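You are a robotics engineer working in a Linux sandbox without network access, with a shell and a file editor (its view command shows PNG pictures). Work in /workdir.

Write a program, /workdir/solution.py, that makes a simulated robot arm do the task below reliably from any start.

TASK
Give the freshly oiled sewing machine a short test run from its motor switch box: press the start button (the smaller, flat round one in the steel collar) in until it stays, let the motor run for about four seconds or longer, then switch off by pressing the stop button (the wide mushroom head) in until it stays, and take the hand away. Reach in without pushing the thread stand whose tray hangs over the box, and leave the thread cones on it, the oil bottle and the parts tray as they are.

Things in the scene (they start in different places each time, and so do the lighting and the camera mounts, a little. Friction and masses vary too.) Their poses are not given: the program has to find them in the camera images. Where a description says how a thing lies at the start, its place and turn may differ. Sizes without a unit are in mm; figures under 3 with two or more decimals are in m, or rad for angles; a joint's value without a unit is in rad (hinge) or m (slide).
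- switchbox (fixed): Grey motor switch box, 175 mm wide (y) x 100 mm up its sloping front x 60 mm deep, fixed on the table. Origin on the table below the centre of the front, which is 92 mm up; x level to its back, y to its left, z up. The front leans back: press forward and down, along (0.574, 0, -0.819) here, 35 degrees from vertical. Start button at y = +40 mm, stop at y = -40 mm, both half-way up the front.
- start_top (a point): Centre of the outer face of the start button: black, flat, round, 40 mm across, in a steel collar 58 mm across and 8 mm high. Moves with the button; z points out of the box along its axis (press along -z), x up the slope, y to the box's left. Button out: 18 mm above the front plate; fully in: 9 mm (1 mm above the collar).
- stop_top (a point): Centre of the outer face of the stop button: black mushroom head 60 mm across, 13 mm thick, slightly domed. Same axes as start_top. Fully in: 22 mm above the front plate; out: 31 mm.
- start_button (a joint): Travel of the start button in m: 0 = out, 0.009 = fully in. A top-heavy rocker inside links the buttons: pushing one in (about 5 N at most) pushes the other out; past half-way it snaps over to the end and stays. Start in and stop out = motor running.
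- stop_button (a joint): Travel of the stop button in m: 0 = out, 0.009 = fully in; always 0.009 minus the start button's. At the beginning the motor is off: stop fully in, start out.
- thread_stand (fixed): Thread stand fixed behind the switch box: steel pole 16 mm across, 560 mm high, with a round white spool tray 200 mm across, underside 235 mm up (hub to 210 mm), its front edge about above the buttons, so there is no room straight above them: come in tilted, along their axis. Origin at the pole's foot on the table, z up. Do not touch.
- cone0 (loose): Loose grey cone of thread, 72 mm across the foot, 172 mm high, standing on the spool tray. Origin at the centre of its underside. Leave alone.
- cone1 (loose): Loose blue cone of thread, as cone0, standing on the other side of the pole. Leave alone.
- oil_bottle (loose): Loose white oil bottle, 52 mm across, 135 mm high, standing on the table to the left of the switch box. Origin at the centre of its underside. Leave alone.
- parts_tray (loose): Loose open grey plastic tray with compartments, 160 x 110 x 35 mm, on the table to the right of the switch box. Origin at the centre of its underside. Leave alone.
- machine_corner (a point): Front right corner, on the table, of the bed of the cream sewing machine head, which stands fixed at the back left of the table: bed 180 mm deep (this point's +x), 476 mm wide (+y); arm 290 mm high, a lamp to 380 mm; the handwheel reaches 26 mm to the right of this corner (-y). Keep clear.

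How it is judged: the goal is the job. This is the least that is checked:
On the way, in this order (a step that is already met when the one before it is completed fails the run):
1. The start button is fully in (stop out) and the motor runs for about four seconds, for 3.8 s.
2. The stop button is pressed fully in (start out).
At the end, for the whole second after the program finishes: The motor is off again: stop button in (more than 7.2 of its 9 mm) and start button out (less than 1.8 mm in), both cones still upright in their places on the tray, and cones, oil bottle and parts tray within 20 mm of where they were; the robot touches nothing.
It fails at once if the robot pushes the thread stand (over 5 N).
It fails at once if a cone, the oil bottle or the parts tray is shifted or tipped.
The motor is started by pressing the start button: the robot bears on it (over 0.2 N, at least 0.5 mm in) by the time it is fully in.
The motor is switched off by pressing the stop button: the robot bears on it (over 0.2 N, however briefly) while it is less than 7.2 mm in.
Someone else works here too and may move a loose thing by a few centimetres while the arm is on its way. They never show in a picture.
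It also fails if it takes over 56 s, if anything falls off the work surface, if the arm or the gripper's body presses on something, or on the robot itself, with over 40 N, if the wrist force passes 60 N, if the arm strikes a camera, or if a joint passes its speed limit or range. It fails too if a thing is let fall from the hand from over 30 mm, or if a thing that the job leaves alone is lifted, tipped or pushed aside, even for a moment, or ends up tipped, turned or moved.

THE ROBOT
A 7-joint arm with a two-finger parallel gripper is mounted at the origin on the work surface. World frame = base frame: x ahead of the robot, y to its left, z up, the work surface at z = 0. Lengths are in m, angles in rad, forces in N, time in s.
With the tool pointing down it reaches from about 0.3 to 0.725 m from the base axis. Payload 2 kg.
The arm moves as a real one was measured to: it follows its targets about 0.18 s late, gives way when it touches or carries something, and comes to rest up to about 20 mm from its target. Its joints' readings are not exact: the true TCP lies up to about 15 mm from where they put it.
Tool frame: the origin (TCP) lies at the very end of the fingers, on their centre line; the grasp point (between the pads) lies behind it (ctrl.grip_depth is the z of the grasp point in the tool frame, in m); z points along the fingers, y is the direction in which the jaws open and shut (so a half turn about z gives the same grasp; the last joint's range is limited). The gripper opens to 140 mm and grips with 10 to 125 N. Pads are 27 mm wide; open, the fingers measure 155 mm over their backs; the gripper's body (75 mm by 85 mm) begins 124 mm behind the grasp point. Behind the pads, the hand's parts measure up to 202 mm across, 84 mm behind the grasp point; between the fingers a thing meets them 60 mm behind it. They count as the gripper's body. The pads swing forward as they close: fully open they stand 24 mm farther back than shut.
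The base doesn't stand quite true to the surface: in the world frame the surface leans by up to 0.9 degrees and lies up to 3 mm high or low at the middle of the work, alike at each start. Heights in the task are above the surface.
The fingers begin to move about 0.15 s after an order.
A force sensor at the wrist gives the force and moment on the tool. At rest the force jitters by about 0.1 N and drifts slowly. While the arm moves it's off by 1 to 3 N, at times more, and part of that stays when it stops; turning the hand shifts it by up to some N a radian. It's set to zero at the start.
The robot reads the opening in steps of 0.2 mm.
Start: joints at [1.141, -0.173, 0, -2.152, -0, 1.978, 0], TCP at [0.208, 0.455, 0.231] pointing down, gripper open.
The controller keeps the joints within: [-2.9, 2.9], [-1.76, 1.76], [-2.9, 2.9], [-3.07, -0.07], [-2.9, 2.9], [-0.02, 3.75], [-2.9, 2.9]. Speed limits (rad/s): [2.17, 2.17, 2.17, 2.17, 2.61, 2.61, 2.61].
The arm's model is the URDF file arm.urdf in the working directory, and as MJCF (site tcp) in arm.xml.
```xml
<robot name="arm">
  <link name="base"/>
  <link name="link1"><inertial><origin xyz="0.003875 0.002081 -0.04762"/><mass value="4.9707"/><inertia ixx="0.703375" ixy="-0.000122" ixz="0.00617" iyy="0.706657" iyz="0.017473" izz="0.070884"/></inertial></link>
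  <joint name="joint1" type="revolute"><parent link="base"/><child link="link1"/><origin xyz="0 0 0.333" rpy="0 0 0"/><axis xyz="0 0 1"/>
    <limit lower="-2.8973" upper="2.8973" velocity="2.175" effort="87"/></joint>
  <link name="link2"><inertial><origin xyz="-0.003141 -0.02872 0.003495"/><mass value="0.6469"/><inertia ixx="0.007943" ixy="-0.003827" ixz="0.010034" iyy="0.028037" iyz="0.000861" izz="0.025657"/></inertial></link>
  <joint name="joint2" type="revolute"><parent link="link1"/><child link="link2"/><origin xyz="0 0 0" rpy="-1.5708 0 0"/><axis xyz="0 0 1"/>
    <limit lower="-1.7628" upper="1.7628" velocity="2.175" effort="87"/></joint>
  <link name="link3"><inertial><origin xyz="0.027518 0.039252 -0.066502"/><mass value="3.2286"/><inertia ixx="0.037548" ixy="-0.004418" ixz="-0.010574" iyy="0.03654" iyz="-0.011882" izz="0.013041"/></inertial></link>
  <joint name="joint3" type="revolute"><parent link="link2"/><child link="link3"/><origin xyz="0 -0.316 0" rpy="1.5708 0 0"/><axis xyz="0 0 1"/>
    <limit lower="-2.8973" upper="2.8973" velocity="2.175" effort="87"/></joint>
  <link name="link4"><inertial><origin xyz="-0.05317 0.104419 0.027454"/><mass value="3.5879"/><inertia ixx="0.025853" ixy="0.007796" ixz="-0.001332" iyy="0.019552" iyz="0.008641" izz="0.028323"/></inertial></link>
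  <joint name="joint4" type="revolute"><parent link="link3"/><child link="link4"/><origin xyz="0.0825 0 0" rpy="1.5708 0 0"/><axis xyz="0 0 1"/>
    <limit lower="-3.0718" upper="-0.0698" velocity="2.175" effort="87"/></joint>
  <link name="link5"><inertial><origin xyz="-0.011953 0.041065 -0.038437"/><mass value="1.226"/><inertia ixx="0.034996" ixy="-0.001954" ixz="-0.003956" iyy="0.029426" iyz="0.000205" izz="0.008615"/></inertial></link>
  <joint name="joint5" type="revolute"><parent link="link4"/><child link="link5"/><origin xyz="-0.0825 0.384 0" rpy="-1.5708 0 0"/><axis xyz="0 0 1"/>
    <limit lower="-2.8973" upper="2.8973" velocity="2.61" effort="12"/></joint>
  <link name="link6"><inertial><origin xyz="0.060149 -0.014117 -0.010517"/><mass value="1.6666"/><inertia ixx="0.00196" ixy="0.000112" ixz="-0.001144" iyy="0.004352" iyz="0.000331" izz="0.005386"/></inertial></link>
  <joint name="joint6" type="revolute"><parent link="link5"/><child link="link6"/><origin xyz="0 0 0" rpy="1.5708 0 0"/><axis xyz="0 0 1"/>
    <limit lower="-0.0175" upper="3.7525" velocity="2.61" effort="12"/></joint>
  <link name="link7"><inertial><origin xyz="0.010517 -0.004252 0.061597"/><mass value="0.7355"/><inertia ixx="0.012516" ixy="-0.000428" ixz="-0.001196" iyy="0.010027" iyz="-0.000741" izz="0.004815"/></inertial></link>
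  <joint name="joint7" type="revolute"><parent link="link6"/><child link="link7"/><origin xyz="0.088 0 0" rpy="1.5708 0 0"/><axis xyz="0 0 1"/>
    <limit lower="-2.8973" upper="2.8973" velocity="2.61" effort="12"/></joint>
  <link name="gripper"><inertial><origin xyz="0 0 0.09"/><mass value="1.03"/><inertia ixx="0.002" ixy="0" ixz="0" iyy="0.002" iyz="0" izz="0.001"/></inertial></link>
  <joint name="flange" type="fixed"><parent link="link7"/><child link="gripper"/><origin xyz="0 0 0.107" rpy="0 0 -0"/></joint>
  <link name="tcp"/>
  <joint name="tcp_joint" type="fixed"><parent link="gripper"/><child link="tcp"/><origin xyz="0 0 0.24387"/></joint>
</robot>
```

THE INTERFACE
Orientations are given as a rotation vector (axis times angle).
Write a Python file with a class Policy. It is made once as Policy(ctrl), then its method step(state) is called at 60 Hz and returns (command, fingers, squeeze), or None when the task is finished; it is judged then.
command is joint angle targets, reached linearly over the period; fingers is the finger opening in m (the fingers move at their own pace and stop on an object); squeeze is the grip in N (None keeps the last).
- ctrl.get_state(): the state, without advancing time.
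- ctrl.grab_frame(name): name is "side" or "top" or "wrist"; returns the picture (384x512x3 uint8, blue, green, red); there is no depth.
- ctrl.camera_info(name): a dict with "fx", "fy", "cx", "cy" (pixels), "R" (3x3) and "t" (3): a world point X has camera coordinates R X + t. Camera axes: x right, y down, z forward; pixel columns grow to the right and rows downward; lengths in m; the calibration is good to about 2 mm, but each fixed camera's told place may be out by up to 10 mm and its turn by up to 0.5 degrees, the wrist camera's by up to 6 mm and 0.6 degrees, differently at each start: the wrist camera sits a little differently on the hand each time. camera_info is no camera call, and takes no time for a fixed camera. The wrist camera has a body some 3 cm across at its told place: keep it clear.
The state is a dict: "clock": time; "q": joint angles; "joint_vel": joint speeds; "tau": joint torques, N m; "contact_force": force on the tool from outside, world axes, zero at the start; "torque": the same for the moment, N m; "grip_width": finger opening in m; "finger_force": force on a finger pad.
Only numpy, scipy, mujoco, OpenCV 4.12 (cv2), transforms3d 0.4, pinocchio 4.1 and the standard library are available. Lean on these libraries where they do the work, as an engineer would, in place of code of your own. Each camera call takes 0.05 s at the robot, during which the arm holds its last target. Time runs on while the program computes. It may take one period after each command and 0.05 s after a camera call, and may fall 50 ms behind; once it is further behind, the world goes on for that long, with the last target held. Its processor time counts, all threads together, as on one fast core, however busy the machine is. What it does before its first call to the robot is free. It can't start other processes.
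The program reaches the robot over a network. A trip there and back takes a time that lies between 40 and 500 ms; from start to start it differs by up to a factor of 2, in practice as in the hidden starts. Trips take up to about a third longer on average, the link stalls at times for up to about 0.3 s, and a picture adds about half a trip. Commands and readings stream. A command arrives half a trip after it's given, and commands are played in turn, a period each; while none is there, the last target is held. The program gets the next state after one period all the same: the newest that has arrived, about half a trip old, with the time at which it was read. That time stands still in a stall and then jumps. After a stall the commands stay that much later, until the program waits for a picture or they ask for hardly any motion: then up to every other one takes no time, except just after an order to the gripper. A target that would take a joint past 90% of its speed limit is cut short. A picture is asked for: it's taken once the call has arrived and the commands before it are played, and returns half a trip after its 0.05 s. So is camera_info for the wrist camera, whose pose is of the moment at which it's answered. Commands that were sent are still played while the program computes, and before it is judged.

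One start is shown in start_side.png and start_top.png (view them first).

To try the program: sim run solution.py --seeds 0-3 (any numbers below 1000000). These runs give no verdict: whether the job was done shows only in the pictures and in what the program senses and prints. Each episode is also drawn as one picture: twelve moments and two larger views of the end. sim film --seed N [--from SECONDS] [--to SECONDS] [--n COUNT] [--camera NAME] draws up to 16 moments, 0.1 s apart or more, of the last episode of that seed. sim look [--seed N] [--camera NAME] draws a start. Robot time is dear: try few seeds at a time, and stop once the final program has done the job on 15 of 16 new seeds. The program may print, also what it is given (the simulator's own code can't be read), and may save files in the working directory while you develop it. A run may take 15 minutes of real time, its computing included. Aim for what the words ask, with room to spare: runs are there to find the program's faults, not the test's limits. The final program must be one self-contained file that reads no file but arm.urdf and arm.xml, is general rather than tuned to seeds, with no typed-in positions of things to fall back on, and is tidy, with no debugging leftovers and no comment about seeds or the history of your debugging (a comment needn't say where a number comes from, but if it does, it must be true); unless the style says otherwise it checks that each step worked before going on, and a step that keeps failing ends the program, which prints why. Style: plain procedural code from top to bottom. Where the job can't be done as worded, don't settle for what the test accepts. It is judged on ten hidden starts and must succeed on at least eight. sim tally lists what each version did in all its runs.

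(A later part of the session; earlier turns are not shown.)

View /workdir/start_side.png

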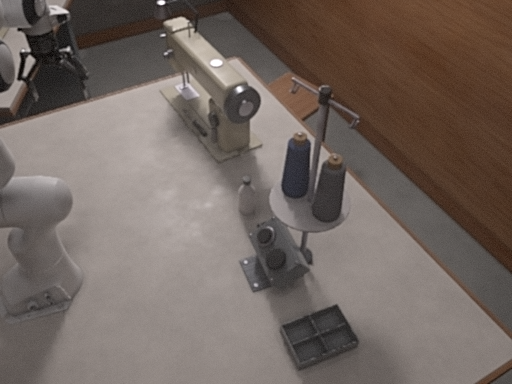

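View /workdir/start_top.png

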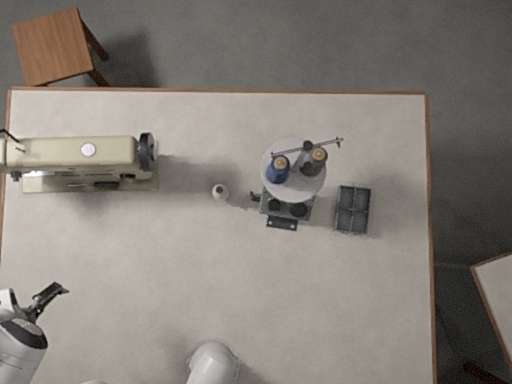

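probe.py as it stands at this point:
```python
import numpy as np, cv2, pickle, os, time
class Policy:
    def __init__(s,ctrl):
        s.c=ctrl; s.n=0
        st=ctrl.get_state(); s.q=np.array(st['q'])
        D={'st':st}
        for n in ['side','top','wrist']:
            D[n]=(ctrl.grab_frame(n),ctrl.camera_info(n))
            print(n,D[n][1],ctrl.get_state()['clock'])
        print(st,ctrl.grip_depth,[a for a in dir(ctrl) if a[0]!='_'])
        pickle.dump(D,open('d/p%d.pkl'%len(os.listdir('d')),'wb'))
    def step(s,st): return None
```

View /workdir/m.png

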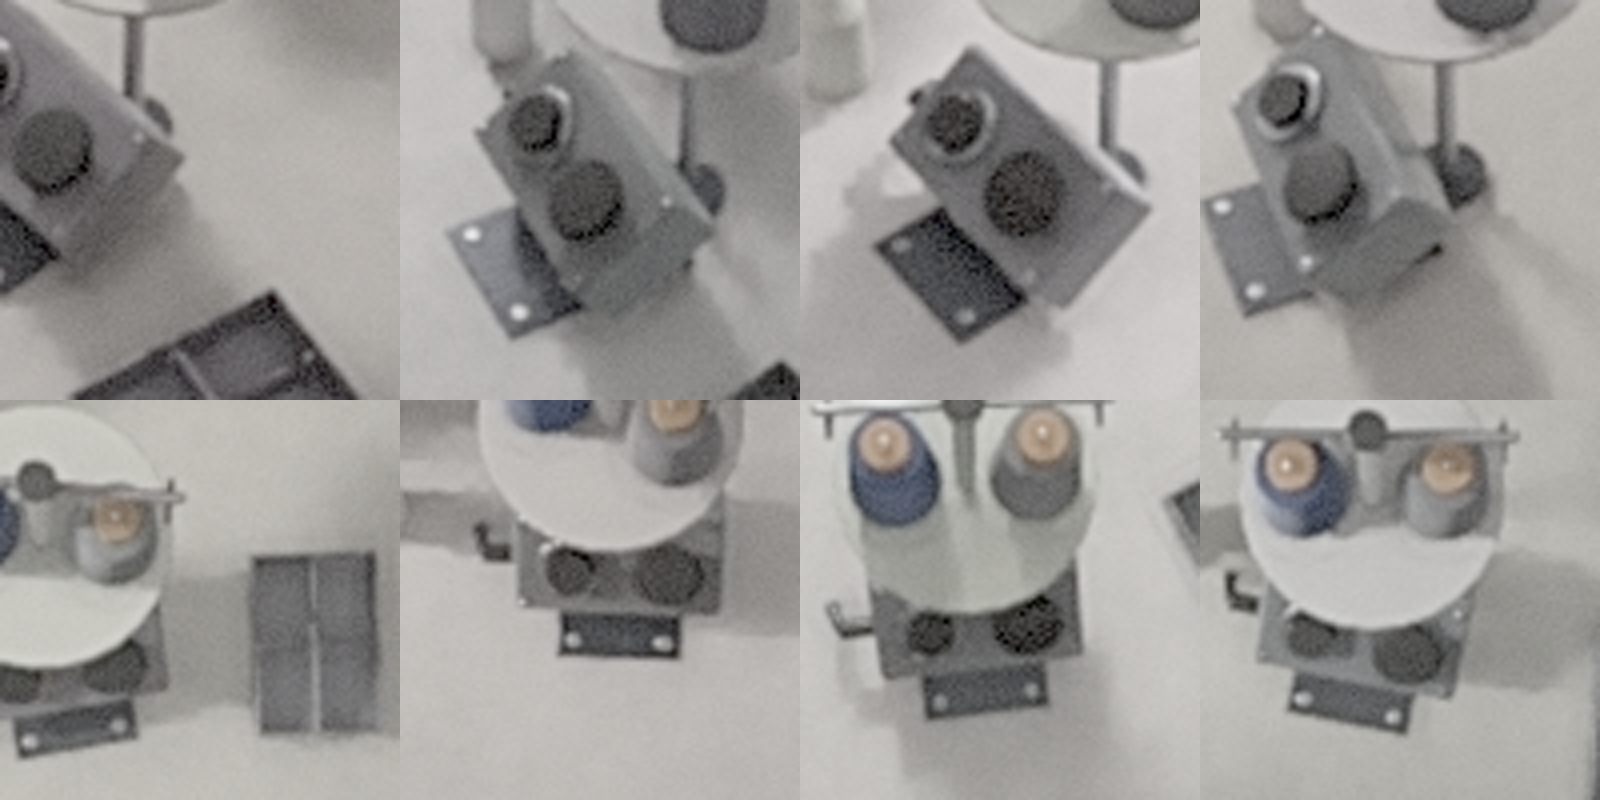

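```bash
cd /workdir; cat > det.py <<'E'
import numpy as np, cv2, pickle, time
from scipy.spatial.transform import Rotation
TILT=np.radians(35)
FRONT=Rotation.from_euler('y',-TILT).as_matrix()
def ring(y,r,h,n):
    a=np.linspace(0,2*np.pi,n,endpoint=False)
    return np.c_[r*np.cos(a),y+r*np.sin(a),np.full(n,h)]
def project(cam,P):
    X=P@cam['R'].T+cam['t']
    return X[...,:2]/X[...,2:]*[cam['fx'],cam['fy']]+[cam['cx'],cam['cy']]
def sample(img,uv):
    s=uv.shape[:-1]
    return cv2.remap(img,uv.reshape(-1,s[-1],2).astype('float32'),None,cv2.INTER_LINEAR,borderMode=cv2.BORDER_REPLICATE).reshape(s)
def rect(hx,hy):
    t=np.linspace(-.8,.8,6)
    return np.r_[np.c_[np.full(6,-hx),t*hy],np.c_[t*hx,np.full(6,hy)],np.c_[np.full(6,hx),t*hy],np.c_[t*hx,np.full(6,-hy)]]
N=12
edge_in=np.c_[rect(.042,.0795),np.zeros(24)][:12];edge_out=np.c_[rect(.058,.0955),np.zeros(24)][:12]
IN=np.r_[ring(.04,.013,.014,N),ring(-.04,.022,.016,N),edge_in]
OUT=np.r_[ring(.04,.028,.010,N),ring(-.04,.039,.012,N),edge_out]
def score(img,cam,xy,yaw):
    R=Rotation.from_euler('z',yaw).as_matrix()@FRONT
    c=np.c_[xy,np.full(len(xy),.092)][:,None]
    a=sample(img,project(cam,c+IN@R.T));b=sample(img,project(cam,c+OUT@R.T))
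    d=np.tanh((b-a)/.4).reshape(len(xy),3,N).mean(2)
    return d[:,:2].min(1)+d[:,:2].mean(1)+.5*d[:,2]
def grid(x,y): return np.stack(np.meshgrid(x,y),-1).reshape(-1,2)
def search(img,cam,xy,yaws):
    S=np.array([score(img,cam,xy,w) for w in yaws]);i,j=np.unravel_index(S.argmax(),S.shape)
    return xy[j],yaws[i],S[i,j],S
def logim(im): return np.log(cv2.GaussianBlur(im.astype('float32').mean(2),(0,0),.8)+8)
if __name__=='__main__':
  import glob
  for f in sorted(glob.glob('d/p*.pkl')):
    D=pickle.load(open(f,'rb'))
    for n in ('side','top'):
        t=time.process_time()
        im,cam=D[n];g=logim(im)
        G=grid(np.arange(.35,.8,.006),np.arange(-.5,.3,.006))
        xy,w,s,S=search(g,cam,G,np.radians(np.arange(-42,43,7)))
        sec=S[:,np.linalg.norm(G-xy,axis=1)>.04].max()
        r=np.arange(-.008,.0081,.001)
        xy,w,s2,_=search(g,cam,xy+grid(r,r),w+np.radians(np.arange(-10,11,1)))
        print(f,n,xy.round(3),np.degrees(w).round(1),round(s,2),round(s2,2),'second',round(sec,2),time.process_time()-t)
E
python det.py
cat > ik.py <<'E'
import numpy as np,mujoco
from scipy.spatial.transform import Rotation as Ro
from scipy.optimize import least_squares
m=mujoco.MjModel.from_xml_path('arm.xml');d=mujoco.MjData(m)
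def fk(q):
    d.qpos[:]=q;mujoco.mj_kinematics(m,d);return d.site_xpos[0].copy(),d.site_xmat[0].reshape(3,3).copy()
for x,y,yaw in [(.5,-.1,0),(.5,-.1,15),(.5,-.25,10),(.55,-.2,-20),(.6,-.2,0),(.48,-.1,-20)]:
  for back in (0,.05,.1):
    R=Ro.from_euler('z',yaw,degrees=True).as_matrix()@Ro.from_euler('y',-35,degrees=True).as_matrix()
    p=np.array([x,y,.092])+R@[0,.04,.018+back];Rt=R@np.diag([1,-1,-1])
    q0=np.array([-.2,-.2,0,-2.6,0,3,0])
    def r(q):
        a,b=fk(q);return np.r_[a-p,.3*Ro.from_matrix(b@Rt.T).as_rotvec(),.003*(q-q0)]
    s=least_squares(r,q0,bounds=(m.jnt_range[:,0],m.jnt_range[:,1]));fk(s.x)
    print(x,y,yaw,back,s.x.round(2),np.abs(s.fun[:6]).max().round(4),d.xpos[6].round(2))
E
python ik.py
```

```text
d/p0.pkl side [ 0.448 -0.159] 12.0 1.82 1.84 second 1.47 1.086483057
d/p0.pkl top [ 0.446 -0.165] 13.0 1.66 1.67 second 1.26 0.9850432799999997
d/p1.pkl side [ 0.506 -0.096] -2.0 1.86 1.91 second 1.31 1.0029196999999996
d/p1.pkl top [ 0.504 -0.101] 1.0 1.7 1.8 second 1.4 0.9953844470000002
d/p2.pkl side [ 0.484 -0.13 ] 5.0 2.03 2.08 second 1.38 0.9000060979999995
d/p2.pkl top [ 0.484 -0.111] 8.0 2.11 2.13 second 1.44 0.9250107679999999
d/p3.pkl side [ 0.428 -0.12 ] -11.0 1.8 1.83 second 1.28 0.9295056270000002
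d/p3.pkl top [ 0.437 -0.116] -6.0 1.79 1.82 second 1.3 0.858647337999999
0.5 -0.1 0 0 [ 0.16 -0.31 -0.41 -3.01 -0.16  3.31 -0.1 ] 0.0001 [ 0.22 -0.05  0.34]
0.5 -0.1 0 0.05 [ 0.01 -0.59 -0.24 -3.07 -0.04  3.09 -0.19] 0.0001 [ 0.19 -0.04  0.39]
0.5 -0.1 0 0.1 [-0.28 -0.86  0.2  -3.07  0.62  2.78 -0.62] 0.0004 [ 0.17 -0.01  0.44]
0.5 -0.1 15 0 [ 0.52 -0.48 -0.91 -2.98 -0.09  3.17 -0.6 ] 0.0001 [ 0.21 -0.08  0.35]
0.5 -0.1 15 0.05 [ 0.19 -0.67 -0.61 -3.02 -0.01  2.95 -0.66] 0.0001 [ 0.19 -0.09  0.4 ]
0.5 -0.1 15 0.1 [ 0.01 -0.88 -0.47 -3.04  0.01  2.72 -0.67] 0.0 [ 0.16 -0.09  0.44]
0.5 -0.25 10 0 [ 0.6  -0.5  -1.29 -2.78 -0.07  3.03 -0.85] 0.0001 [ 0.23 -0.19  0.36]
0.5 -0.25 10 0.05 [ 0.24 -0.57 -0.95 -2.81  0.04  2.87 -0.93] 0.0001 [ 0.2  -0.19  0.41]
0.5 -0.25 10 0.1 [ 0.   -0.68 -0.76 -2.82  0.04  2.69 -0.93] 0.0001 [ 0.17 -0.2   0.45]
0.55 -0.2 -20 0 [-0.96 -0.09  0.75 -2.75  0.18  3.3  -0.03] 0.0005 [ 0.3  -0.06  0.34]
0.55 -0.2 -20 0.05 [-0.48 -0.28  0.22 -2.83 -0.05  3.16  0.15] 0.0001 [ 0.27 -0.07  0.39]
0.55 -0.2 -20 0.1 [-0.36 -0.49  0.12 -2.88 -0.04  3.    0.14] 0.0 [ 0.24 -0.06  0.43]
0.6 -0.2 0 0 [-0.23  0.02  0.04 -2.48  1.26  3.03 -1.41] 0.0005 [ 0.38 -0.07  0.39]
0.6 -0.2 0 0.05 [ 0.54 -0.26 -0.86 -2.69  0.25  3.09 -0.61] 0.0002 [ 0.3  -0.11  0.39]
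0.6 -0.2 0 0.1 [ 0.14 -0.4  -0.51 -2.74  0.17  2.96 -0.55] 0.0001 [ 0.27 -0.11  0.43]
0.48 -0.1 -20 0 [-0.6  -0.38  0.66 -3.01  0.15  3.27  0.29] 0.0001 [0.22 0.01 0.35]
0.48 -0.1 -20 0.05 [-0.34 -0.63  0.41 -3.07  0.04  3.05  0.37] 0.0 [0.19 0.01 0.39]
0.48 -0.1 -20 0.1 [-0.03 -0.86 -0.01 -3.07 -0.5   2.75  0.72] 0.0004 [ 0.17 -0.01  0.44]
```

```bash
cd /workdir; cat > ik.py <<'E'
import numpy as np,mujoco
from scipy.spatial.transform import Rotation as Ro
from scipy.optimize import least_squares
m=mujoco.MjModel.from_xml_path('arm.xml');d=mujoco.MjData(m)
lo,hi=m.jnt_range.T
def fk(q):
    d.qpos[:]=q;mujoco.mj_kinematics(m,d);return d.site_xpos[0].copy(),d.site_xmat[0].reshape(3,3).copy()
rng=np.random.default_rng(0)
for x,y,yaw in [(.428,-.12,-11),(.448,-.159,12),(.42,-.06,0),(.5,-.1,0),(.55,-.2,-20)]:
  for back in (0,.07):
    R=Ro.from_euler('z',yaw,degrees=True).as_matrix()@Ro.from_euler('y',-35,degrees=True).as_matrix()
    p=np.array([x,y,.092])+R@[0,.04,.018+back];Rt=R@np.diag([1,-1,-1])
    def r(q):
        a,b=fk(q);return np.r_[a-p,.3*Ro.from_matrix(b@Rt.T).as_rotvec(),.0005/(q-lo+.05),.0005/(hi-q+.05)]
    S=[]
    for k in range(40):
        s=least_squares(r,rng.uniform(lo,hi),bounds=(lo,hi),max_nfev=150)
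        if np.abs(s.fun[:6]).max()<.002 and all(np.abs(s.x-o).max()>.3 for o in S): S.append(s.x)
    print(x,y,yaw,back)
    for q in S:
        fk(q);print('   ',q.round(2),'margin',np.minimum(q-lo,hi-q).min().round(2),'elbow',d.xpos[4].round(2),'wrist',d.xpos[6].round(2))
E
python ik.py
```

```text
0.428 -0.12 -11 0
    [-0.37 -0.36 -0.07 -2.79 -2.33  3.31  2.11] margin 0.28 elbow [-0.04  0.01  0.66] wrist [ 0.25 -0.12  0.42]
    [-2.69  0.79  2.11 -3.02 -1.68  2.73  1.13] margin 0.06 elbow [-0.14 -0.15  0.59] wrist [ 0.18 -0.11  0.37]
    [ 2.57  0.58 -2.36 -3.    1.64  2.99 -1.16] margin 0.07 elbow [-0.07  0.12  0.63] wrist [0.22 0.04 0.37]
    [-0.03 -0.36  0.13 -2.79  2.33  3.31 -2.09] margin 0.28 elbow [-0.03  0.01  0.66] wrist [0.28 0.03 0.42]
0.428 -0.12 -11 0.07
    [-2.6   0.67  2.82 -2.85  2.2   3.69 -1.99] margin 0.07 elbow [-0.1  -0.09  0.63] wrist [0.23 0.04 0.47]
    [-0.61 -0.61  0.17 -2.78 -2.54  3.58  2.4 ] margin 0.18 elbow [-0.09  0.08  0.64] wrist [ 0.23 -0.1   0.49]
    [ 0.23 -0.61 -0.14 -2.78  2.54  3.57 -2.37] margin 0.18 elbow [-0.11 -0.04  0.64] wrist [0.25 0.02 0.49]
    [ 2.24  0.68 -2.81 -2.84 -2.22  3.68  2.05] margin 0.08 elbow [-0.06  0.12  0.63] wrist [ 0.21 -0.11  0.47]
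0.448 -0.159 12 0
    [-2.61  1.26  1.67 -2.91 -1.49  2.46  0.14] margin 0.16 elbow [-0.21 -0.22  0.44] wrist [ 0.17 -0.19  0.34]
    [-2.36  0.54  1.93 -2.54  2.77  3.47  2.76] margin 0.13 elbow [-0.04 -0.15  0.62] wrist [ 0.3  -0.18  0.44]
    [-1.24 -0.7   0.88 -2.91  1.55  2.33 -1.79] margin 0.16 elbow [0.01 0.17 0.61] wrist [ 0.23 -0.08  0.41]
    [ 0.54 -0.28 -1.3  -2.59 -2.43  3.51  1.5 ] margin 0.24 elbow [-0.02 -0.1   0.64] wrist [ 0.25 -0.25  0.39]
    [ 0.53 -1.2  -1.46 -2.92 -1.46  2.52  0.13] margin 0.16 elbow [-0.21 -0.22  0.46] wrist [ 0.17 -0.19  0.34]
    [ 1.77  0.82 -2.14 -2.91  1.6   2.18 -1.79] margin 0.16 elbow [0.03 0.21 0.58] wrist [ 0.23 -0.08  0.41]
    [ 0.91 -0.81 -1.14 -2.67  2.03  3.62 -2.73] margin 0.13 elbow [-0.07 -0.21  0.58] wrist [ 0.29 -0.12  0.44]
    [ 0.78 -0.54 -1.21 -2.54  2.77  3.47  2.76] margin 0.13 elbow [-0.04 -0.15  0.62] wrist [ 0.3  -0.18  0.44]
    [-2.23  0.81  2.   -2.67  2.03  3.62 -2.73] margin 0.13 elbow [-0.07 -0.21  0.58] wrist [ 0.29 -0.12  0.44]
0.448 -0.159 12 0.07
    [ 0.07 -0.39 -0.83 -2.56 -2.71  3.67  1.83] margin 0.08 elbow [-0.07 -0.07  0.65] wrist [ 0.23 -0.25  0.46]
    [ 1.58  1.27 -2.24 -2.95  1.48  1.69 -1.72] margin 0.12 elbow [0.06 0.29 0.48] wrist [ 0.19 -0.09  0.46]
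    [-2.77  1.58  1.87 -2.97 -1.27  2.12 -0.  ] margin 0.1 elbow [-0.27 -0.19  0.35] wrist [ 0.12 -0.19  0.4 ]
    [-1.53 -1.24  0.89 -2.95  1.47  1.73 -1.71] margin 0.12 elbow [0.05 0.28 0.49] wrist [ 0.19 -0.09  0.46]
    [ 0.34 -1.49 -1.24 -2.98 -1.21  2.21 -0.04] margin 0.09 elbow [-0.27 -0.18  0.39] wrist [ 0.12 -0.18  0.4 ]
    [ 0.52 -0.69 -0.96 -2.55  2.77  3.67  2.74] margin 0.09 elbow [-0.11 -0.14  0.61] wrist [ 0.27 -0.19  0.5 ]
0.42 -0.06 0 0
    [-0.15 -0.42 -0.21 -2.84 -2.43  3.33  2.11] margin 0.23 elbow [-0.06 -0.01  0.65] wrist [ 0.25 -0.1   0.42]
    [ 0.23 -0.44 -0.04 -2.84  2.4   3.33 -2.26] margin 0.23 elbow [-0.06 -0.02  0.65] wrist [0.25 0.05 0.43]
0.42 -0.06 0 0.07
    [-0.4  -0.67  0.03 -2.83 -2.6   3.6   2.35] margin 0.15 elbow [-0.12  0.05  0.63] wrist [ 0.22 -0.08  0.49]
    [-2.53  0.77  2.83 -2.88  2.31  3.69 -2.2 ] margin 0.07 elbow [-0.12 -0.11  0.61] wrist [0.21 0.05 0.48]
    [ 0.39 -0.71 -0.2  -2.83  2.58  3.6  -2.51] margin 0.15 elbow [-0.13 -0.07  0.62] wrist [0.23 0.03 0.49]
0.5 -0.1 0 0
    [-0.48 -0.31  0.56 -2.8   1.64  3.04 -1.49] margin 0.27 elbow [-0.01  0.05  0.66] wrist [0.28 0.03 0.39]
    [ 2.08  0.63 -2.02 -2.82  1.72  2.68 -1.41] margin 0.25 elbow [-0.01  0.17  0.61] wrist [0.28 0.03 0.39]
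    [ 0.19 -0.19 -0.64 -2.65 -2.1   3.32  1.68] margin 0.42 elbow [ 0.02 -0.05  0.66] wrist [ 0.3  -0.15  0.4 ]
    [-2.32  0.72  1.84 -2.81 -1.69  2.78  0.99] margin 0.26 elbow [-0.07 -0.19  0.59] wrist [ 0.25 -0.13  0.37]
    [ 0.64 -0.43 -1.12 -2.8  -1.64  3.06  1.06] margin 0.27 elbow [-0.04 -0.12  0.64] wrist [ 0.25 -0.14  0.37]
    [ 0.61 -0.26 -0.53 -2.67  2.01  3.32 -2.02] margin 0.4 elbow [ 0.02 -0.04  0.66] wrist [0.32 0.02 0.42]
    [-2.25  0.36  2.37 -2.78  1.53  3.43 -1.55] margin 0.29 elbow [ 0.01 -0.08  0.65] wrist [0.29 0.03 0.39]
0.5 -0.1 0 0.07
    [-1.03 -1.14  0.99 -2.95  1.52  2.23 -1.15] margin 0.12 elbow [-0.08  0.27  0.51] wrist [0.22 0.02 0.43]
    [ 0.69 -1.25 -1.13 -2.95 -1.48  2.32  0.71] margin 0.12 elbow [-0.18 -0.24  0.47] wrist [ 0.19 -0.12  0.41]
    [-2.43  1.3   1.99 -2.95 -1.5   2.26  0.71] margin 0.12 elbow [-0.17 -0.25  0.45] wrist [ 0.19 -0.12  0.41]
    [ 2.08  1.18 -2.13 -2.95  1.54  2.19 -1.15] margin 0.12 elbow [-0.07  0.27  0.49] wrist [0.22 0.02 0.43]
    [-0.44 -0.36  0.   -2.61 -2.47  3.54  2.15] margin 0.21 elbow [-0.03  0.01  0.66] wrist [ 0.29 -0.13  0.48]
    [ 0.63 -0.5  -0.57 -2.63  2.39  3.56 -2.49] margin 0.19 elbow [-0.05 -0.09  0.64] wrist [ 0.31 -0.01  0.49]
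0.55 -0.2 -20 0
    [-2.06  0.57  1.66 -2.57 -1.69  2.7   1.32] margin 0.5 elbow [-0.01 -0.19  0.6 ] wrist [ 0.32 -0.16  0.38]
    [ 0.99  0.19 -1.48 -2.39 -2.01  3.4   2.02] margin 0.36 elbow [0.11 0.01 0.64] wrist [ 0.37 -0.18  0.42]
    [-1.62 -0.6   1.54 -2.56  1.66  2.79 -1.1 ] margin 0.51 elbow [0.09 0.17 0.59] wrist [ 0.36 -0.01  0.37]
    [-0.79  0.07  0.76 -2.38  2.06  3.39 -1.84] margin 0.36 elbow [ 0.1  -0.02  0.64] wrist [ 0.41 -0.02  0.41]
    [ 1.07 -0.51 -1.48 -2.57 -1.67  2.76  1.33] margin 0.51 elbow [ 0.   -0.17  0.61] wrist [ 0.32 -0.16  0.38]
    [ 1.52  0.6  -1.6  -2.56  1.66  2.8  -1.11] margin 0.51 elbow [0.09 0.17 0.6 ] wrist [ 0.36 -0.01  0.37]
0.55 -0.2 -20 0.07
    [ 0.74 -0.72 -1.11 -2.71 -1.46  2.57  1.12] margin 0.37 elbow [-0.08 -0.18  0.59] wrist [ 0.27 -0.14  0.43]
    [ 1.8   0.89 -1.92 -2.7   1.49  2.53 -0.89] margin 0.37 elbow [0.02 0.24 0.55] wrist [0.31 0.   0.42]
    [-1.29 -0.79  1.19 -2.71  1.43  2.62 -0.87] margin 0.36 elbow [0.02 0.22 0.58] wrist [0.31 0.   0.42]
    [ 1.68  0.3  -2.15 -2.38 -2.35  3.55  2.42] margin 0.2 elbow [0.06 0.06 0.65] wrist [ 0.36 -0.15  0.49]
    [-2.25  0.97  1.94 -2.7  -1.59  2.33  1.13] margin 0.37 elbow [-0.09 -0.24  0.54] wrist [ 0.27 -0.14  0.43]
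```

```bash
cd /workdir; cat > ik.py <<'E'
import numpy as np,mujoco,time,itertools
from scipy.spatial.transform import Rotation as Ro
from scipy.optimize import least_squares
m=mujoco.MjModel.from_xml_path('arm.xml');d=mujoco.MjData(m)
lo,hi=m.jnt_range.T
np.set_printoptions(suppress=True,linewidth=200)
def fk(q):
    d.qpos[:]=q;mujoco.mj_kinematics(m,d);return d.site_xpos[0].copy(),d.site_xmat[0].reshape(3,3).copy()
def ik(p,Rt,seed,w=.1,stay=.003):
    def r(q):
        a,b=fk(q);return np.r_[3*(a-p),w*Ro.from_matrix(b@Rt.T).as_rotvec(),.05*np.maximum(0,.3-np.minimum(q-lo,hi-q)),stay*(q-seed)]
    return least_squares(r,seed,method='lm').x
Q0=np.array([1.141,-.173,0,-2.152,0,1.978,0])
POST=np.array([-.3,-.4,0,-2.7,-2.4,3.4,2.1])
def clear(q,x,y,R):
    p,T=fk(q)
    pts=[(p-T[:,2]*s,r) for s,r in [(0,.016),(.03,.02),(.06,.03)]]+[(p-T[:,2]*s+T[:,1]*o,r) for s,r in[(.1,.025),(.15,.04),(.19,.04),(.24,.045),(.3,.05)] for o in (-.035,0,.035)]+[(p+T@[-.078,0,-.223],.025),(d.xpos[6].copy(),.09)]
    c=np.array([x,y,0])+Ro.from_matrix(R).apply([0,1,0])[[1,0,2]]*[1,-1,0]*.09
    st=min(np.hypot(max(0,np.hypot(*(a-c)[:2])-.1),max(0,.235-a[2],a[2]-.41))-r for a,r in pts)
    low=min(a[2]-r for a,r in pts)
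    mach=min(np.linalg.norm(np.maximum(0,[.53-a[0],.15-a[1],a[2]-.38]))-r for a,r in pts)
    return st,low,mach
for x,y,yaw in itertools.product((.41,.49,.57),(-.05,-.25),(-22,0,18)):
    R=Ro.from_euler('z',yaw,degrees=True).as_matrix()@Ro.from_euler('y',-35,degrees=True).as_matrix();Rt=R@np.diag([1,-1,-1])
    o=np.array([x,y,.092])
    look=ik(o+R@[0,0,.085],Rt,POST)
    via=ik(o+R@[0,0,.17],Rt,look,w=.03)
    out=[]
    for q in (via,look,ik(o+R@[0,.04,.009],Rt,look),ik(o+R@[0,-.04,.022],Rt,look)):
        p,T=fk(q);out.append((np.degrees(np.arccos(T[:,2]@Rt[:,2])).round().item(),np.minimum(q-lo,hi-q).min().round(2).item(),round(clear(q,x,y,R)[0]*1000),np.abs(q-look).max().round(2).item()))
    v0=via.copy();v0[0]+=np.arctan2(.455,.208)-np.arctan2(*fk(via)[0][[1,0]])
    C=[np.min([clear(a+(b-a)*t,x,y,R) for t in np.linspace(0,1,30)],0).round(2) for a,b in((Q0,v0),(v0,via),(Q0,via))]
    print(x,y,yaw,look.round(1),out,*C)
E
python ik.py
```

```text
0.41 -0.05 -22 [-0.7 -0.9  0.5 -2.9 -2.4  3.6  2.7] [(14.0, -0.07, 71, 0.43), (3.0, 0.11, 48, 0.0), (0.0, 0.28, 42, 0.4), (1.0, 0.23, 46, 0.3)] [0.27 0.21 0.12] [0.07 0.22 0.21] [ 0.04  0.21 -0.01]
0.41 -0.05 0 [-0.4 -0.7 -0.1 -2.8 -2.6  3.6  2.2] [(8.0, -0.08, 71, 0.4), (1.0, 0.16, 48, 0.0), (1.0, 0.26, 40, 0.28), (0.0, 0.3, 48, 0.45)] [0.22 0.21 0.1 ] [0.07 0.22 0.22] [-0.02  0.21 -0.02]
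0.41 -0.05 18 [-0.2 -0.5 -0.6 -2.8 -2.6  3.6  1.7] [(14.0, -0.05, 71, 0.39), (3.0, 0.11, 49, 0.0), (0.0, 0.29, 42, 0.48), (1.0, 0.25, 50, 0.62)] [0.14 0.21 0.06] [0.05 0.22 0.21] [-0.03  0.21 -0.02]
0.41 -0.25 -22 [-0.6 -0.4 -0.2 -2.7 -2.6  3.5  2.2] [(11.0, 0.14, 71, 0.43), (1.0, 0.24, 48, 0.0), (0.0, 0.37, 42, 0.41), (0.0, 0.37, 48, 0.67)] [0.35 0.21 0.1 ] [0.07 0.22 0.15] [-0.01  0.21 -0.03]
0.41 -0.25 0 [-0.1 -0.4 -1.  -2.5 -2.6  3.6  1.7] [(19.0, 0.16, 71, 0.55), (4.0, 0.12, 49, 0.0), (0.0, 0.3, 42, 0.58), (2.0, 0.21, 51, 0.79)] [0.26 0.21 0.06] [0.04 0.22 0.13] [-0.03  0.21 -0.03]
0.41 -0.25 18 [ 0.4 -0.3 -1.5 -2.4 -2.7  3.8  1.4] [(27.0, 0.16, 72, 0.86), (7.0, -0.03, 49, 0.0), (3.0, 0.14, 46, 0.34), (6.0, 0.05, 50, 0.64)] [0.23 0.21 0.06] [0.   0.22 0.11] [-0.04  0.21 -0.03]
0.49 -0.05 -22 [-0.9 -0.6  0.7 -2.7 -2.3  3.5  2.6] [(15.0, 0.17, 71, 0.55), (3.0, 0.2, 49, 0.0), (0.0, 0.3, 42, 0.53), (0.0, 0.35, 49, 0.28)] [0.35 0.21 0.12] [0.07 0.22 0.14] [ 0.05  0.21 -0.02]
0.49 -0.05 0 [-0.3 -0.4 -0.1 -2.6 -2.6  3.5  2.3] [(11.0, 0.17, 71, 0.43), (1.0, 0.26, 48, 0.0), (0.0, 0.36, 42, 0.28), (1.0, 0.39, 48, 0.65)] [0.29 0.21 0.1 ] [0.07 0.22 0.14] [-0.02  0.21 -0.02]
0.49 -0.05 18 [ 0.3 -0.3 -0.8 -2.6 -2.6  3.6  1.8] [(16.0, 0.18, 71, 0.43), (3.0, 0.18, 49, 0.0), (0.0, 0.37, 42, 0.62), (1.0, 0.27, 50, 0.86)] [0.21 0.21 0.07] [0.06 0.22 0.13] [-0.03  0.21 -0.03]
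0.49 -0.25 -22 [-0.7 -0.2 -0.  -2.5 -2.6  3.5  2.4] [(10.0, 0.25, 72, 0.38), (1.0, 0.27, 48, 0.0), (0.0, 0.36, 42, 0.21), (1.0, 0.32, 47, 0.63)] [0.45 0.21 0.11] [0.07 0.22 0.08] [ 0.02  0.21 -0.03]
0.49 -0.25 0 [ 0.4 -0.3 -1.3 -2.4 -2.6  3.6  1.8] [(15.0, 0.23, 72, 0.68), (3.0, 0.17, 49, 0.0), (0.0, 0.3, 43, 0.71), (2.0, 0.23, 51, 0.82)] [0.35 0.21 0.08] [0.05 0.22 0.07] [-0.03  0.21 -0.03]
0.49 -0.25 18 [ 0.9 -0.3 -1.8 -2.2 -2.7  3.7  1.5] [(23.0, 0.2, 72, 0.92), (7.0, 0.02, 50, 0.0), (3.0, 0.16, 47, 0.32), (6.0, 0.07, 52, 0.52)] [0.31 0.21 0.07] [0.02 0.22 0.05] [-0.03  0.21 -0.03]
0.57 -0.05 -22 [-1.3 -0.5  1.1 -2.5 -2.2  3.5  2.6] [(13.0, 0.25, 72, 0.57), (3.0, 0.22, 50, 0.0), (1.0, 0.27, 44, 0.54), (0.0, 0.33, 49, 0.41)] [0.44 0.21 0.13] [0.07 0.22 0.06] [ 0.06  0.21 -0.02]
0.57 -0.05 0 [-0.3 -0.2  0.  -2.4 -2.6  3.5  2.4] [(9.0, 0.26, 72, 0.36), (1.0, 0.27, 48, 0.0), (0.0, 0.31, 43, 0.21), (1.0, 0.32, 47, 0.48)] [0.38 0.21 0.11] [0.07 0.22 0.06] [ 0.01  0.21 -0.02]
0.57 -0.05 18 [ 0.9 -0.2 -1.3 -2.3 -2.6  3.6  1.9] [(13.0, 0.24, 72, 0.71), (3.0, 0.2, 49, 0.0), (0.0, 0.3, 43, 0.82), (2.0, 0.25, 51, 0.88)] [0.28 0.21 0.08] [0.06 0.22 0.05] [-0.03  0.21 -0.03]
0.57 -0.25 -22 [-0.9 -0.   0.3 -2.3 -2.6  3.5  2.5] [(8.0, 0.27, 72, 0.32), (3.0, 0.28, 49, 0.0), (1.0, 0.54, 46, 0.99), (0.0, 0.3, 49, 0.27)] [0.56 0.21 0.11] [0.07 0.22 0.01] [ 0.04  0.21 -0.03]
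0.57 -0.25 0 [-1.8  0.2  1.1 -2.1 -2.6  3.6  2. ] [(14.0, 0.24, 72, 1.34), (3.0, 0.16, 49, 0.0), (1.0, 0.29, 44, 0.52), (3.0, 0.21, 52, 0.46)] [0.49 0.21 0.09] [0.06 0.22 0.  ] [-0.02  0.21 -0.03]
0.57 -0.25 18 [-1.6  0.4  0.9 -2.  -2.6  3.7  1.6] [(22.0, 0.22, 72, 1.84), (6.0, 0.03, 50, 0.0), (4.0, 0.16, 48, 0.21), (6.0, 0.07, 53, 0.31)] [0.45 0.21 0.08] [ 0.02  0.22 -0.02] [-0.03  0.21 -0.03]
```

```bash
cd /workdir; sed -i 's/^            print(n,D.*$/            pass/; s/^        print(st.*$//' probe.py; sim run probe.py --seeds 4-15 | tail -3; python det.py; cat > tray.py <<'E'
from det import *
import glob
from scipy.optimize import minimize
o=[]
for f in sorted(glob.glob('d/p*.pkl')):
    D=pickle.load(open(f,'rb'));im,cam=D['top'];g=logim(im)
    G=grid(np.arange(.35,.7,.006),np.arange(-.4,.1,.006))
    xy,w,s,S=search(g,cam,G,np.radians(np.arange(-28,29,7)))
    r=np.arange(-.008,.0081,.001)
    xy,w,s2,_=search(g,cam,xy+grid(r,r),w+np.radians(np.arange(-10,11,1)))
    Rz=Rotation.from_euler('z',w).as_matrix()
    k=4;big=cv2.resize(im,None,fx=k,fy=k,interpolation=cv2.INTER_CUBIC)
    for P in (np.r_[xy,0]+(ring(0,.1,.24,60)+[.09,0,0])@Rz.T,np.r_[xy,.092]+np.r_[ring(.04,.02,.018,20),ring(-.04,.03,.02,20)]@(Rz@FRONT).T):
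        for u in (project(cam,P)+.5)*k: cv2.circle(big,tuple(u.astype(int)),1,(0,0,255),-1)
    u,v=(project(cam,np.r_[xy+[.06,0],.15])*k).astype(int);o.append(big[v-190:v+190,u-190:u+190])
cv2.imwrite('m.png',np.vstack([np.hstack(o[i:i+4]) for i in range(0,16,4)]))
E
python tray.py
```

View /workdir/m.png

```text
seed 15: ran (1.93 s)
  peaks (forces smoothed over 0.04 s; joint_speed as a share of its limit): {'wrist_N': 0.03, 'joint_speed': 0.0}
12 run
d/p0.pkl side [ 0.448 -0.159] 12.0 1.82 1.84 second 1.47 1.7229800400000002
d/p0.pkl top [ 0.446 -0.165] 13.0 1.66 1.67 second 1.26 1.4149027790000002
d/p1.pkl side [ 0.506 -0.096] -2.0 1.86 1.91 second 1.31 1.4642457579999997
d/p1.pkl top [ 0.504 -0.101] 1.0 1.7 1.8 second 1.4 1.346008061
d/p10.pkl side [ 0.573 -0.158] 16.0 1.6 1.63 second 1.02 1.3554869830000005
d/p10.pkl top [ 0.597 -0.158] 12.0 1.96 1.98 second 1.35 1.2601860550000001
d/p11.pkl side [ 0.606 -0.14 ] -21.0 1.35 1.37 second 1.05 1.3142016289999994
d/p11.pkl top [ 0.593 -0.145] -20.0 1.61 1.68 second 1.46 1.306422190000001
d/p12.pkl side [ 0.511 -0.007] -4.0 1.69 1.76 second 1.26 1.397487336000001
d/p12.pkl top [ 0.524 -0.003] -2.0 1.84 1.87 second 1.44 1.7847445979999996
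d/p13.pkl side [ 0.568 -0.028] -16.0 1.97 2.0 second 1.3 1.3338219479999989
d/p13.pkl top [ 0.59  -0.012] -17.0 1.46 1.48 second 1.13 1.3517072900000002
d/p14.pkl side [ 0.612 -0.084] 19.0 2.04 2.08 second 1.27 1.4088936509999996
d/p14.pkl top [ 0.622 -0.064] 25.0 1.91 1.96 second 1.31 1.373017903000001
d/p15.pkl side [ 0.49  -0.082] -27.0 1.89 1.93 second 1.32 1.309009046
d/p15.pkl top [ 0.488 -0.075] -26.0 1.49 1.5 second 1.09 1.3549205079999993
d/p2.pkl side [ 0.484 -0.13 ] 5.0 2.03 2.08 second 1.38 1.2807736900000002
d/p2.pkl top [ 0.484 -0.111] 8.0 2.11 2.13 second 1.44 1.3490083720000001
d/p3.pkl side [ 0.428 -0.12 ] -11.0 1.8 1.83 second 1.28 1.3098474939999996
d/p3.pkl top [ 0.437 -0.116] -6.0 1.79 1.82 second 1.3 1.4120495710000007
d/p4.pkl side [ 0.482 -0.202] -14.0 1.43 1.49 second 1.26 1.425457632999997
d/p4.pkl top [ 0.483 -0.193] -16.0 1.88 1.89 second 1.42 1.332785157
d/p5.pkl side [0.465 0.025] -9.0 1.88 1.96 second 1.47 1.1747054359999964
d/p5.pkl top [0.467 0.013] -4.0 1.87 1.96 second 1.28 1.2268099250000049
d/p6.pkl side [ 0.549 -0.109] -16.0 1.94 1.98 second 1.37 1.327479234000002
d/p6.pkl top [ 0.552 -0.117] -15.0 1.76 1.82 second 1.44 1.2901200270000004
d/p7.pkl side [ 0.508 -0.208] 3.0 1.85 1.89 second 1.49 1.4094647229999993
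d/p7.pkl top [ 0.503 -0.223] -1.0 1.59 1.64 second 1.17 1.6835897790000018
d/p8.pkl side [ 0.505 -0.071] 8.0 1.45 1.5 second 1.12 1.193210311999998
d/p8.pkl top [ 0.511 -0.063] 8.0 1.86 1.87 second 1.59 1.4959193609999986
d/p9.pkl side [ 0.686 -0.176] 39.0 1.08 1.09 second 1.08 1.374567220000003
d/p9.pkl top [ 0.479 -0.261] -23.0 1.61 1.66 second 1.2 1.2743735889999996
```

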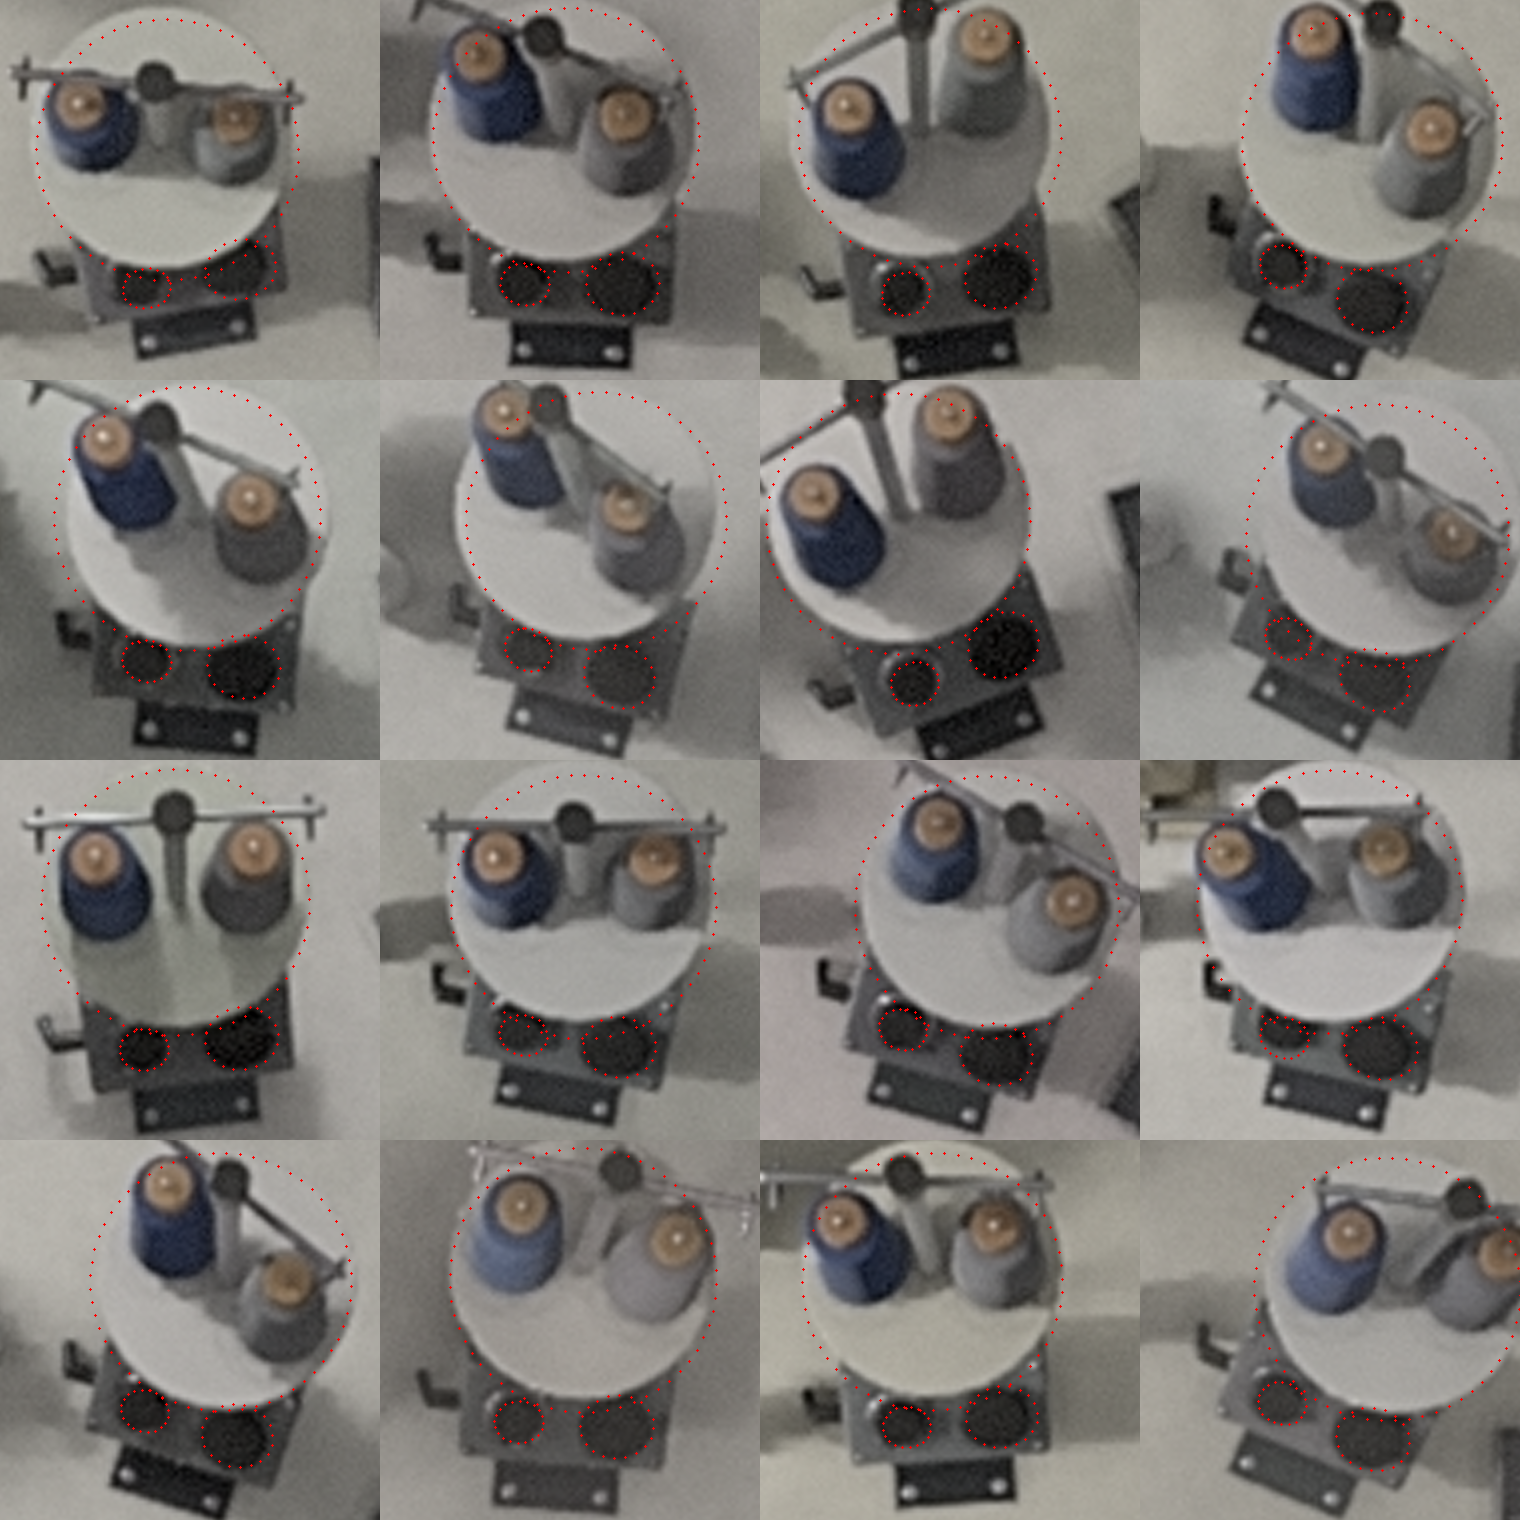

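```bash
cd /workdir; sed -n '1,/return st,low,mach/p' ik.py > k.py; cat > ik2.py <<'E'
from k import *
def pose(p,yaw,tilt): return np.array(p),Ro.from_euler('ZY',[yaw,-tilt],degrees=True).as_matrix()@np.diag([1,-1,-1])
for r,z,t in [(.34,.21,35),(.34,.21,30),(.34,.21,40),(.36,.21,35),(.36,.22,38)]:
    q=ik(*pose([r,0,z],0,t),POST);p,T=fk(q);print(r,z,t,q.round(2),p.round(3),np.degrees(np.arccos(-T[2,2])).round(),T[:,2].round(2))
def step(q,p,R):
    a,b=fk(q);mujoco.mj_comPos(m,d);J=np.zeros((6,7));mujoco.mj_jacSite(m,d,J[:3],J[3:],0)
    push=np.clip(q,lo+.3,hi-.3)-q
    A=np.vstack([3*J[:3],.15*J[3:],.07*np.diag(push!=0),.2*np.eye(7)])
    y=np.r_[3*(p-a),.15*Ro.from_matrix(R@b.T).as_rotvec(),.07*push,np.zeros(7)]
    return q+np.linalg.lstsq(A,y,rcond=None)[0]
CARRY=np.array([-.3,-.82,0,-2.88,-2.7,3.58,2.45]);print(fk(CARRY))
for x,y,yaw in [(.42,-.1,-15),(.42,-.05,0),(.43,-.16,15),(.465,.03,-25),(.47,.03,20),(.48,-.26,-25),(.48,-.26,15),(.51,-.21,3),(.62,-.07,23),(.61,-.14,-25),(.6,-.25,20),(.6,.03,-25)]:
    R=Ro.from_euler('ZY',[yaw,-35],degrees=True).as_matrix();Rt=R@np.diag([1,-1,-1]);o=np.array([x,y,.092])
    q=CARRY.copy();look=o+R@[0,0,.08];az=np.arctan2(*fk(q)[0][[1,0]])
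    v0=q.copy();v0[0]+=1.14-az;q[0]+=np.arctan2(look[1],look[0])-az
    C=[np.min([clear(a+(b-a)*t,x,y,R) for t in np.linspace(0,1,30)],0).round(2) for a,b in((Q0,v0),(v0,q))]
    out=[]
    for g in (look,o+R@[0,.04,.04],o+R@[0,.04,.0],look,o+R@[0,-.04,.05],o+R@[0,-.04,.01]):
        p0,R0=fk(q);rv=Ro.from_matrix(Rt@R0.T).as_rotvec();q0=q;c=[];v=0;mg=9
        for t in np.r_[np.linspace(0,1,120),np.ones(40)]:
            s=t*t*(3-2*t);qn=step(q,p0+(g-p0)*s,Ro.from_rotvec(rv*s).as_matrix()@R0);v=max(v,np.abs(qn-q).max()*60);q=qn;c.append(clear(q,x,y,R)[0]);mg=min(mg,np.minimum(q-lo,hi-q).min())
        out.append((round(np.degrees(np.arccos(fk(q)[1][:,2]@Rt[:,2]))),round(mg,2).item(),round(min(c)*1000),round(v,1).item()))
    print(x,y,yaw,q.round(1),out,*C)
E
python ik2.py
```

```text
0.34 0.21 35 [-0.39 -0.9   0.09 -2.84 -2.69  3.76  2.53] [ 0.34 -0.    0.21] 37.0 [ 0.61  0.   -0.79]
0.34 0.21 30 [-0.43 -0.84  0.14 -2.78 -2.69  3.81  2.55] [ 0.34 -0.    0.21] 34.0 [ 0.56  0.   -0.83]
0.34 0.21 40 [-0.36 -0.98  0.04 -2.9  -2.68  3.72  2.51] [ 0.34 -0.    0.21] 41.0 [ 0.65  0.   -0.76]
0.36 0.21 35 [-0.38 -0.83  0.1  -2.81 -2.66  3.71  2.52] [ 0.36 -0.    0.21] 38.0 [ 0.61  0.   -0.79]
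0.36 0.22 38 [-0.37 -0.89  0.07 -2.83 -2.67  3.71  2.51] [ 0.36 -0.    0.22] 40.0 [ 0.65  0.   -0.76]
(array([ 0.36638824, -0.01105553,  0.18709307]), array([[ 0.76344698,  0.03618432,  0.64485611],
       [ 0.05540108, -0.99841836, -0.00956601],
       [ 0.64349004,  0.04302887, -0.76424413]]))
0.42 -0.1 -15 [-0.4 -0.3 -0.2 -2.8 -2.6  3.3  2.3] [(1, 0.17, 46, 0.2), (0, 0.22, 45, 0.1), (0, 0.29, 38, 0.1), (1, 0.22, 38, 0.2), (1, 0.22, 45, 0.1), (1, 0.29, 40, 0.1)] [0.29 0.17 0.12] [0.06 0.17 0.17]
0.42 -0.05 0 [-0.  -0.3 -0.6 -2.7 -2.5  3.3  2. ] [(1, 0.17, 46, 0.2), (1, 0.2, 45, 0.1), (1, 0.26, 36, 0.1), (1, 0.2, 37, 0.2), (1, 0.2, 45, 0.1), (2, 0.28, 38, 0.1)] [0.25 0.17 0.12] [0.05 0.17 0.17]
0.43 -0.16 15 [ 1.  -0.4 -1.8 -2.4 -2.6  3.6  1.5] [(5, 0.07, 44, 0.6), (2, 0.08, 46, 0.6), (1, 0.2, 37, 0.3), (3, 0.07, 39, 0.3), (4, 0.09, 46, 0.5), (2, 0.13, 45, 0.3)] [0.3  0.17 0.12] [0.07 0.17 0.17]
0.465 0.03 -25 [-1.  -0.6  1.  -2.7 -2.1  3.5  2.6] [(7, 0.1, 49, 0.6), (7, 0.11, 48, 0.5), (4, 0.18, 43, 0.4), (7, 0.09, 43, 0.3), (4, 0.1, 49, 0.5), (1, 0.19, 45, 0.3)] [0.27 0.17 0.12] [0.09 0.17 0.17]
0.47 0.03 20 [ 0.6 -0.1 -1.  -2.6 -2.3  3.5  1.6] [(2, 0.17, 45, 0.3), (1, 0.21, 45, 0.3), (3, 0.32, 33, 0.1), (2, 0.22, 34, 0.2), (2, 0.22, 45, 0.2), (3, 0.25, 35, 0.2)] [0.26 0.17 0.12] [0.09 0.17 0.17]
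0.48 -0.26 -25 [-0.8  0.   0.  -2.4 -2.5  3.4  2.2] [(1, 0.17, 46, 0.5), (1, 0.28, 45, 0.1), (0, 0.36, 39, 0.1), (0, 0.28, 39, 0.2), (2, 0.28, 45, 0.1), (2, 0.3, 38, 0.1)] [0.44 0.17 0.12] [0.16 0.17 0.17]
0.48 -0.26 15 [-1.5  0.4  0.6 -2.1 -2.4  3.7  1.3] [(8, -0.09, 42, 0.7), (6, -0.07, 43, 1.2), (5, 0.01, 35, 1.0), (6, -0.1, 35, 0.9), (6, -0.08, 42, 1.1), (5, -0.05, 44, 1.0)] [0.4  0.17 0.12] [0.14 0.17 0.17]
0.51 -0.21 3 [-0.5  0.2 -0.4 -2.3 -1.9  3.6  1.2] [(4, 0.12, 43, 0.6), (3, 0.13, 44, 0.6), (3, 0.2, 33, 0.4), (4, 0.12, 34, 0.4), (5, 0.09, 45, 0.6), (4, 0.1, 39, 0.8)] [0.41 0.17 0.12] [0.16 0.17 0.17]
0.62 -0.07 23 [-1.   0.5  0.6 -1.9 -2.6  3.6  1.8] [(5, 0.04, 44, 0.7), (3, 0.06, 45, 0.8), (2, 0.14, 40, 0.6), (4, 0.07, 40, 0.3), (4, 0.08, 46, 0.6), (3, 0.12, 47, 0.5)] [0.42 0.17 0.12] [0.23 0.17 0.17]
0.61 -0.14 -25 [-0.7  0.1  0.3 -2.5 -1.3  3.1  1.3] [(9, 0.17, 52, 0.6), (7, 0.44, 51, 0.3), (2, 0.64, 44, 0.2), (5, 0.44, 44, 0.2), (2, 0.44, 49, 0.1), (1, 0.48, 41, 0.1)] [0.47 0.17 0.12] [0.24 0.17 0.17]
0.6 -0.25 20 [-1.2  0.6  0.5 -1.7 -2.6  3.7  1.6] [(7, -0.1, 45, 0.8), (5, -0.07, 46, 1.1), (4, 0.06, 45, 0.7), (6, 0.0, 45, 0.5), (7, 0.0, 49, 0.7), (7, 0.01, 49, 0.8)] [0.49 0.17 0.12] [0.24 0.17 0.17]
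0.6 0.03 -25 [-0.7 -0.1  0.7 -2.6 -1.2  2.9  1.5] [(13, 0.17, 54, 0.5), (2, 0.48, 53, 0.5), (0, 0.59, 38, 0.2), (1, 0.41, 39, 0.5), (0, 0.4, 45, 0.1), (1, 0.4, 37, 0.2)] [0.39 0.17 0.12] [0.21 0.17 0.17]
```

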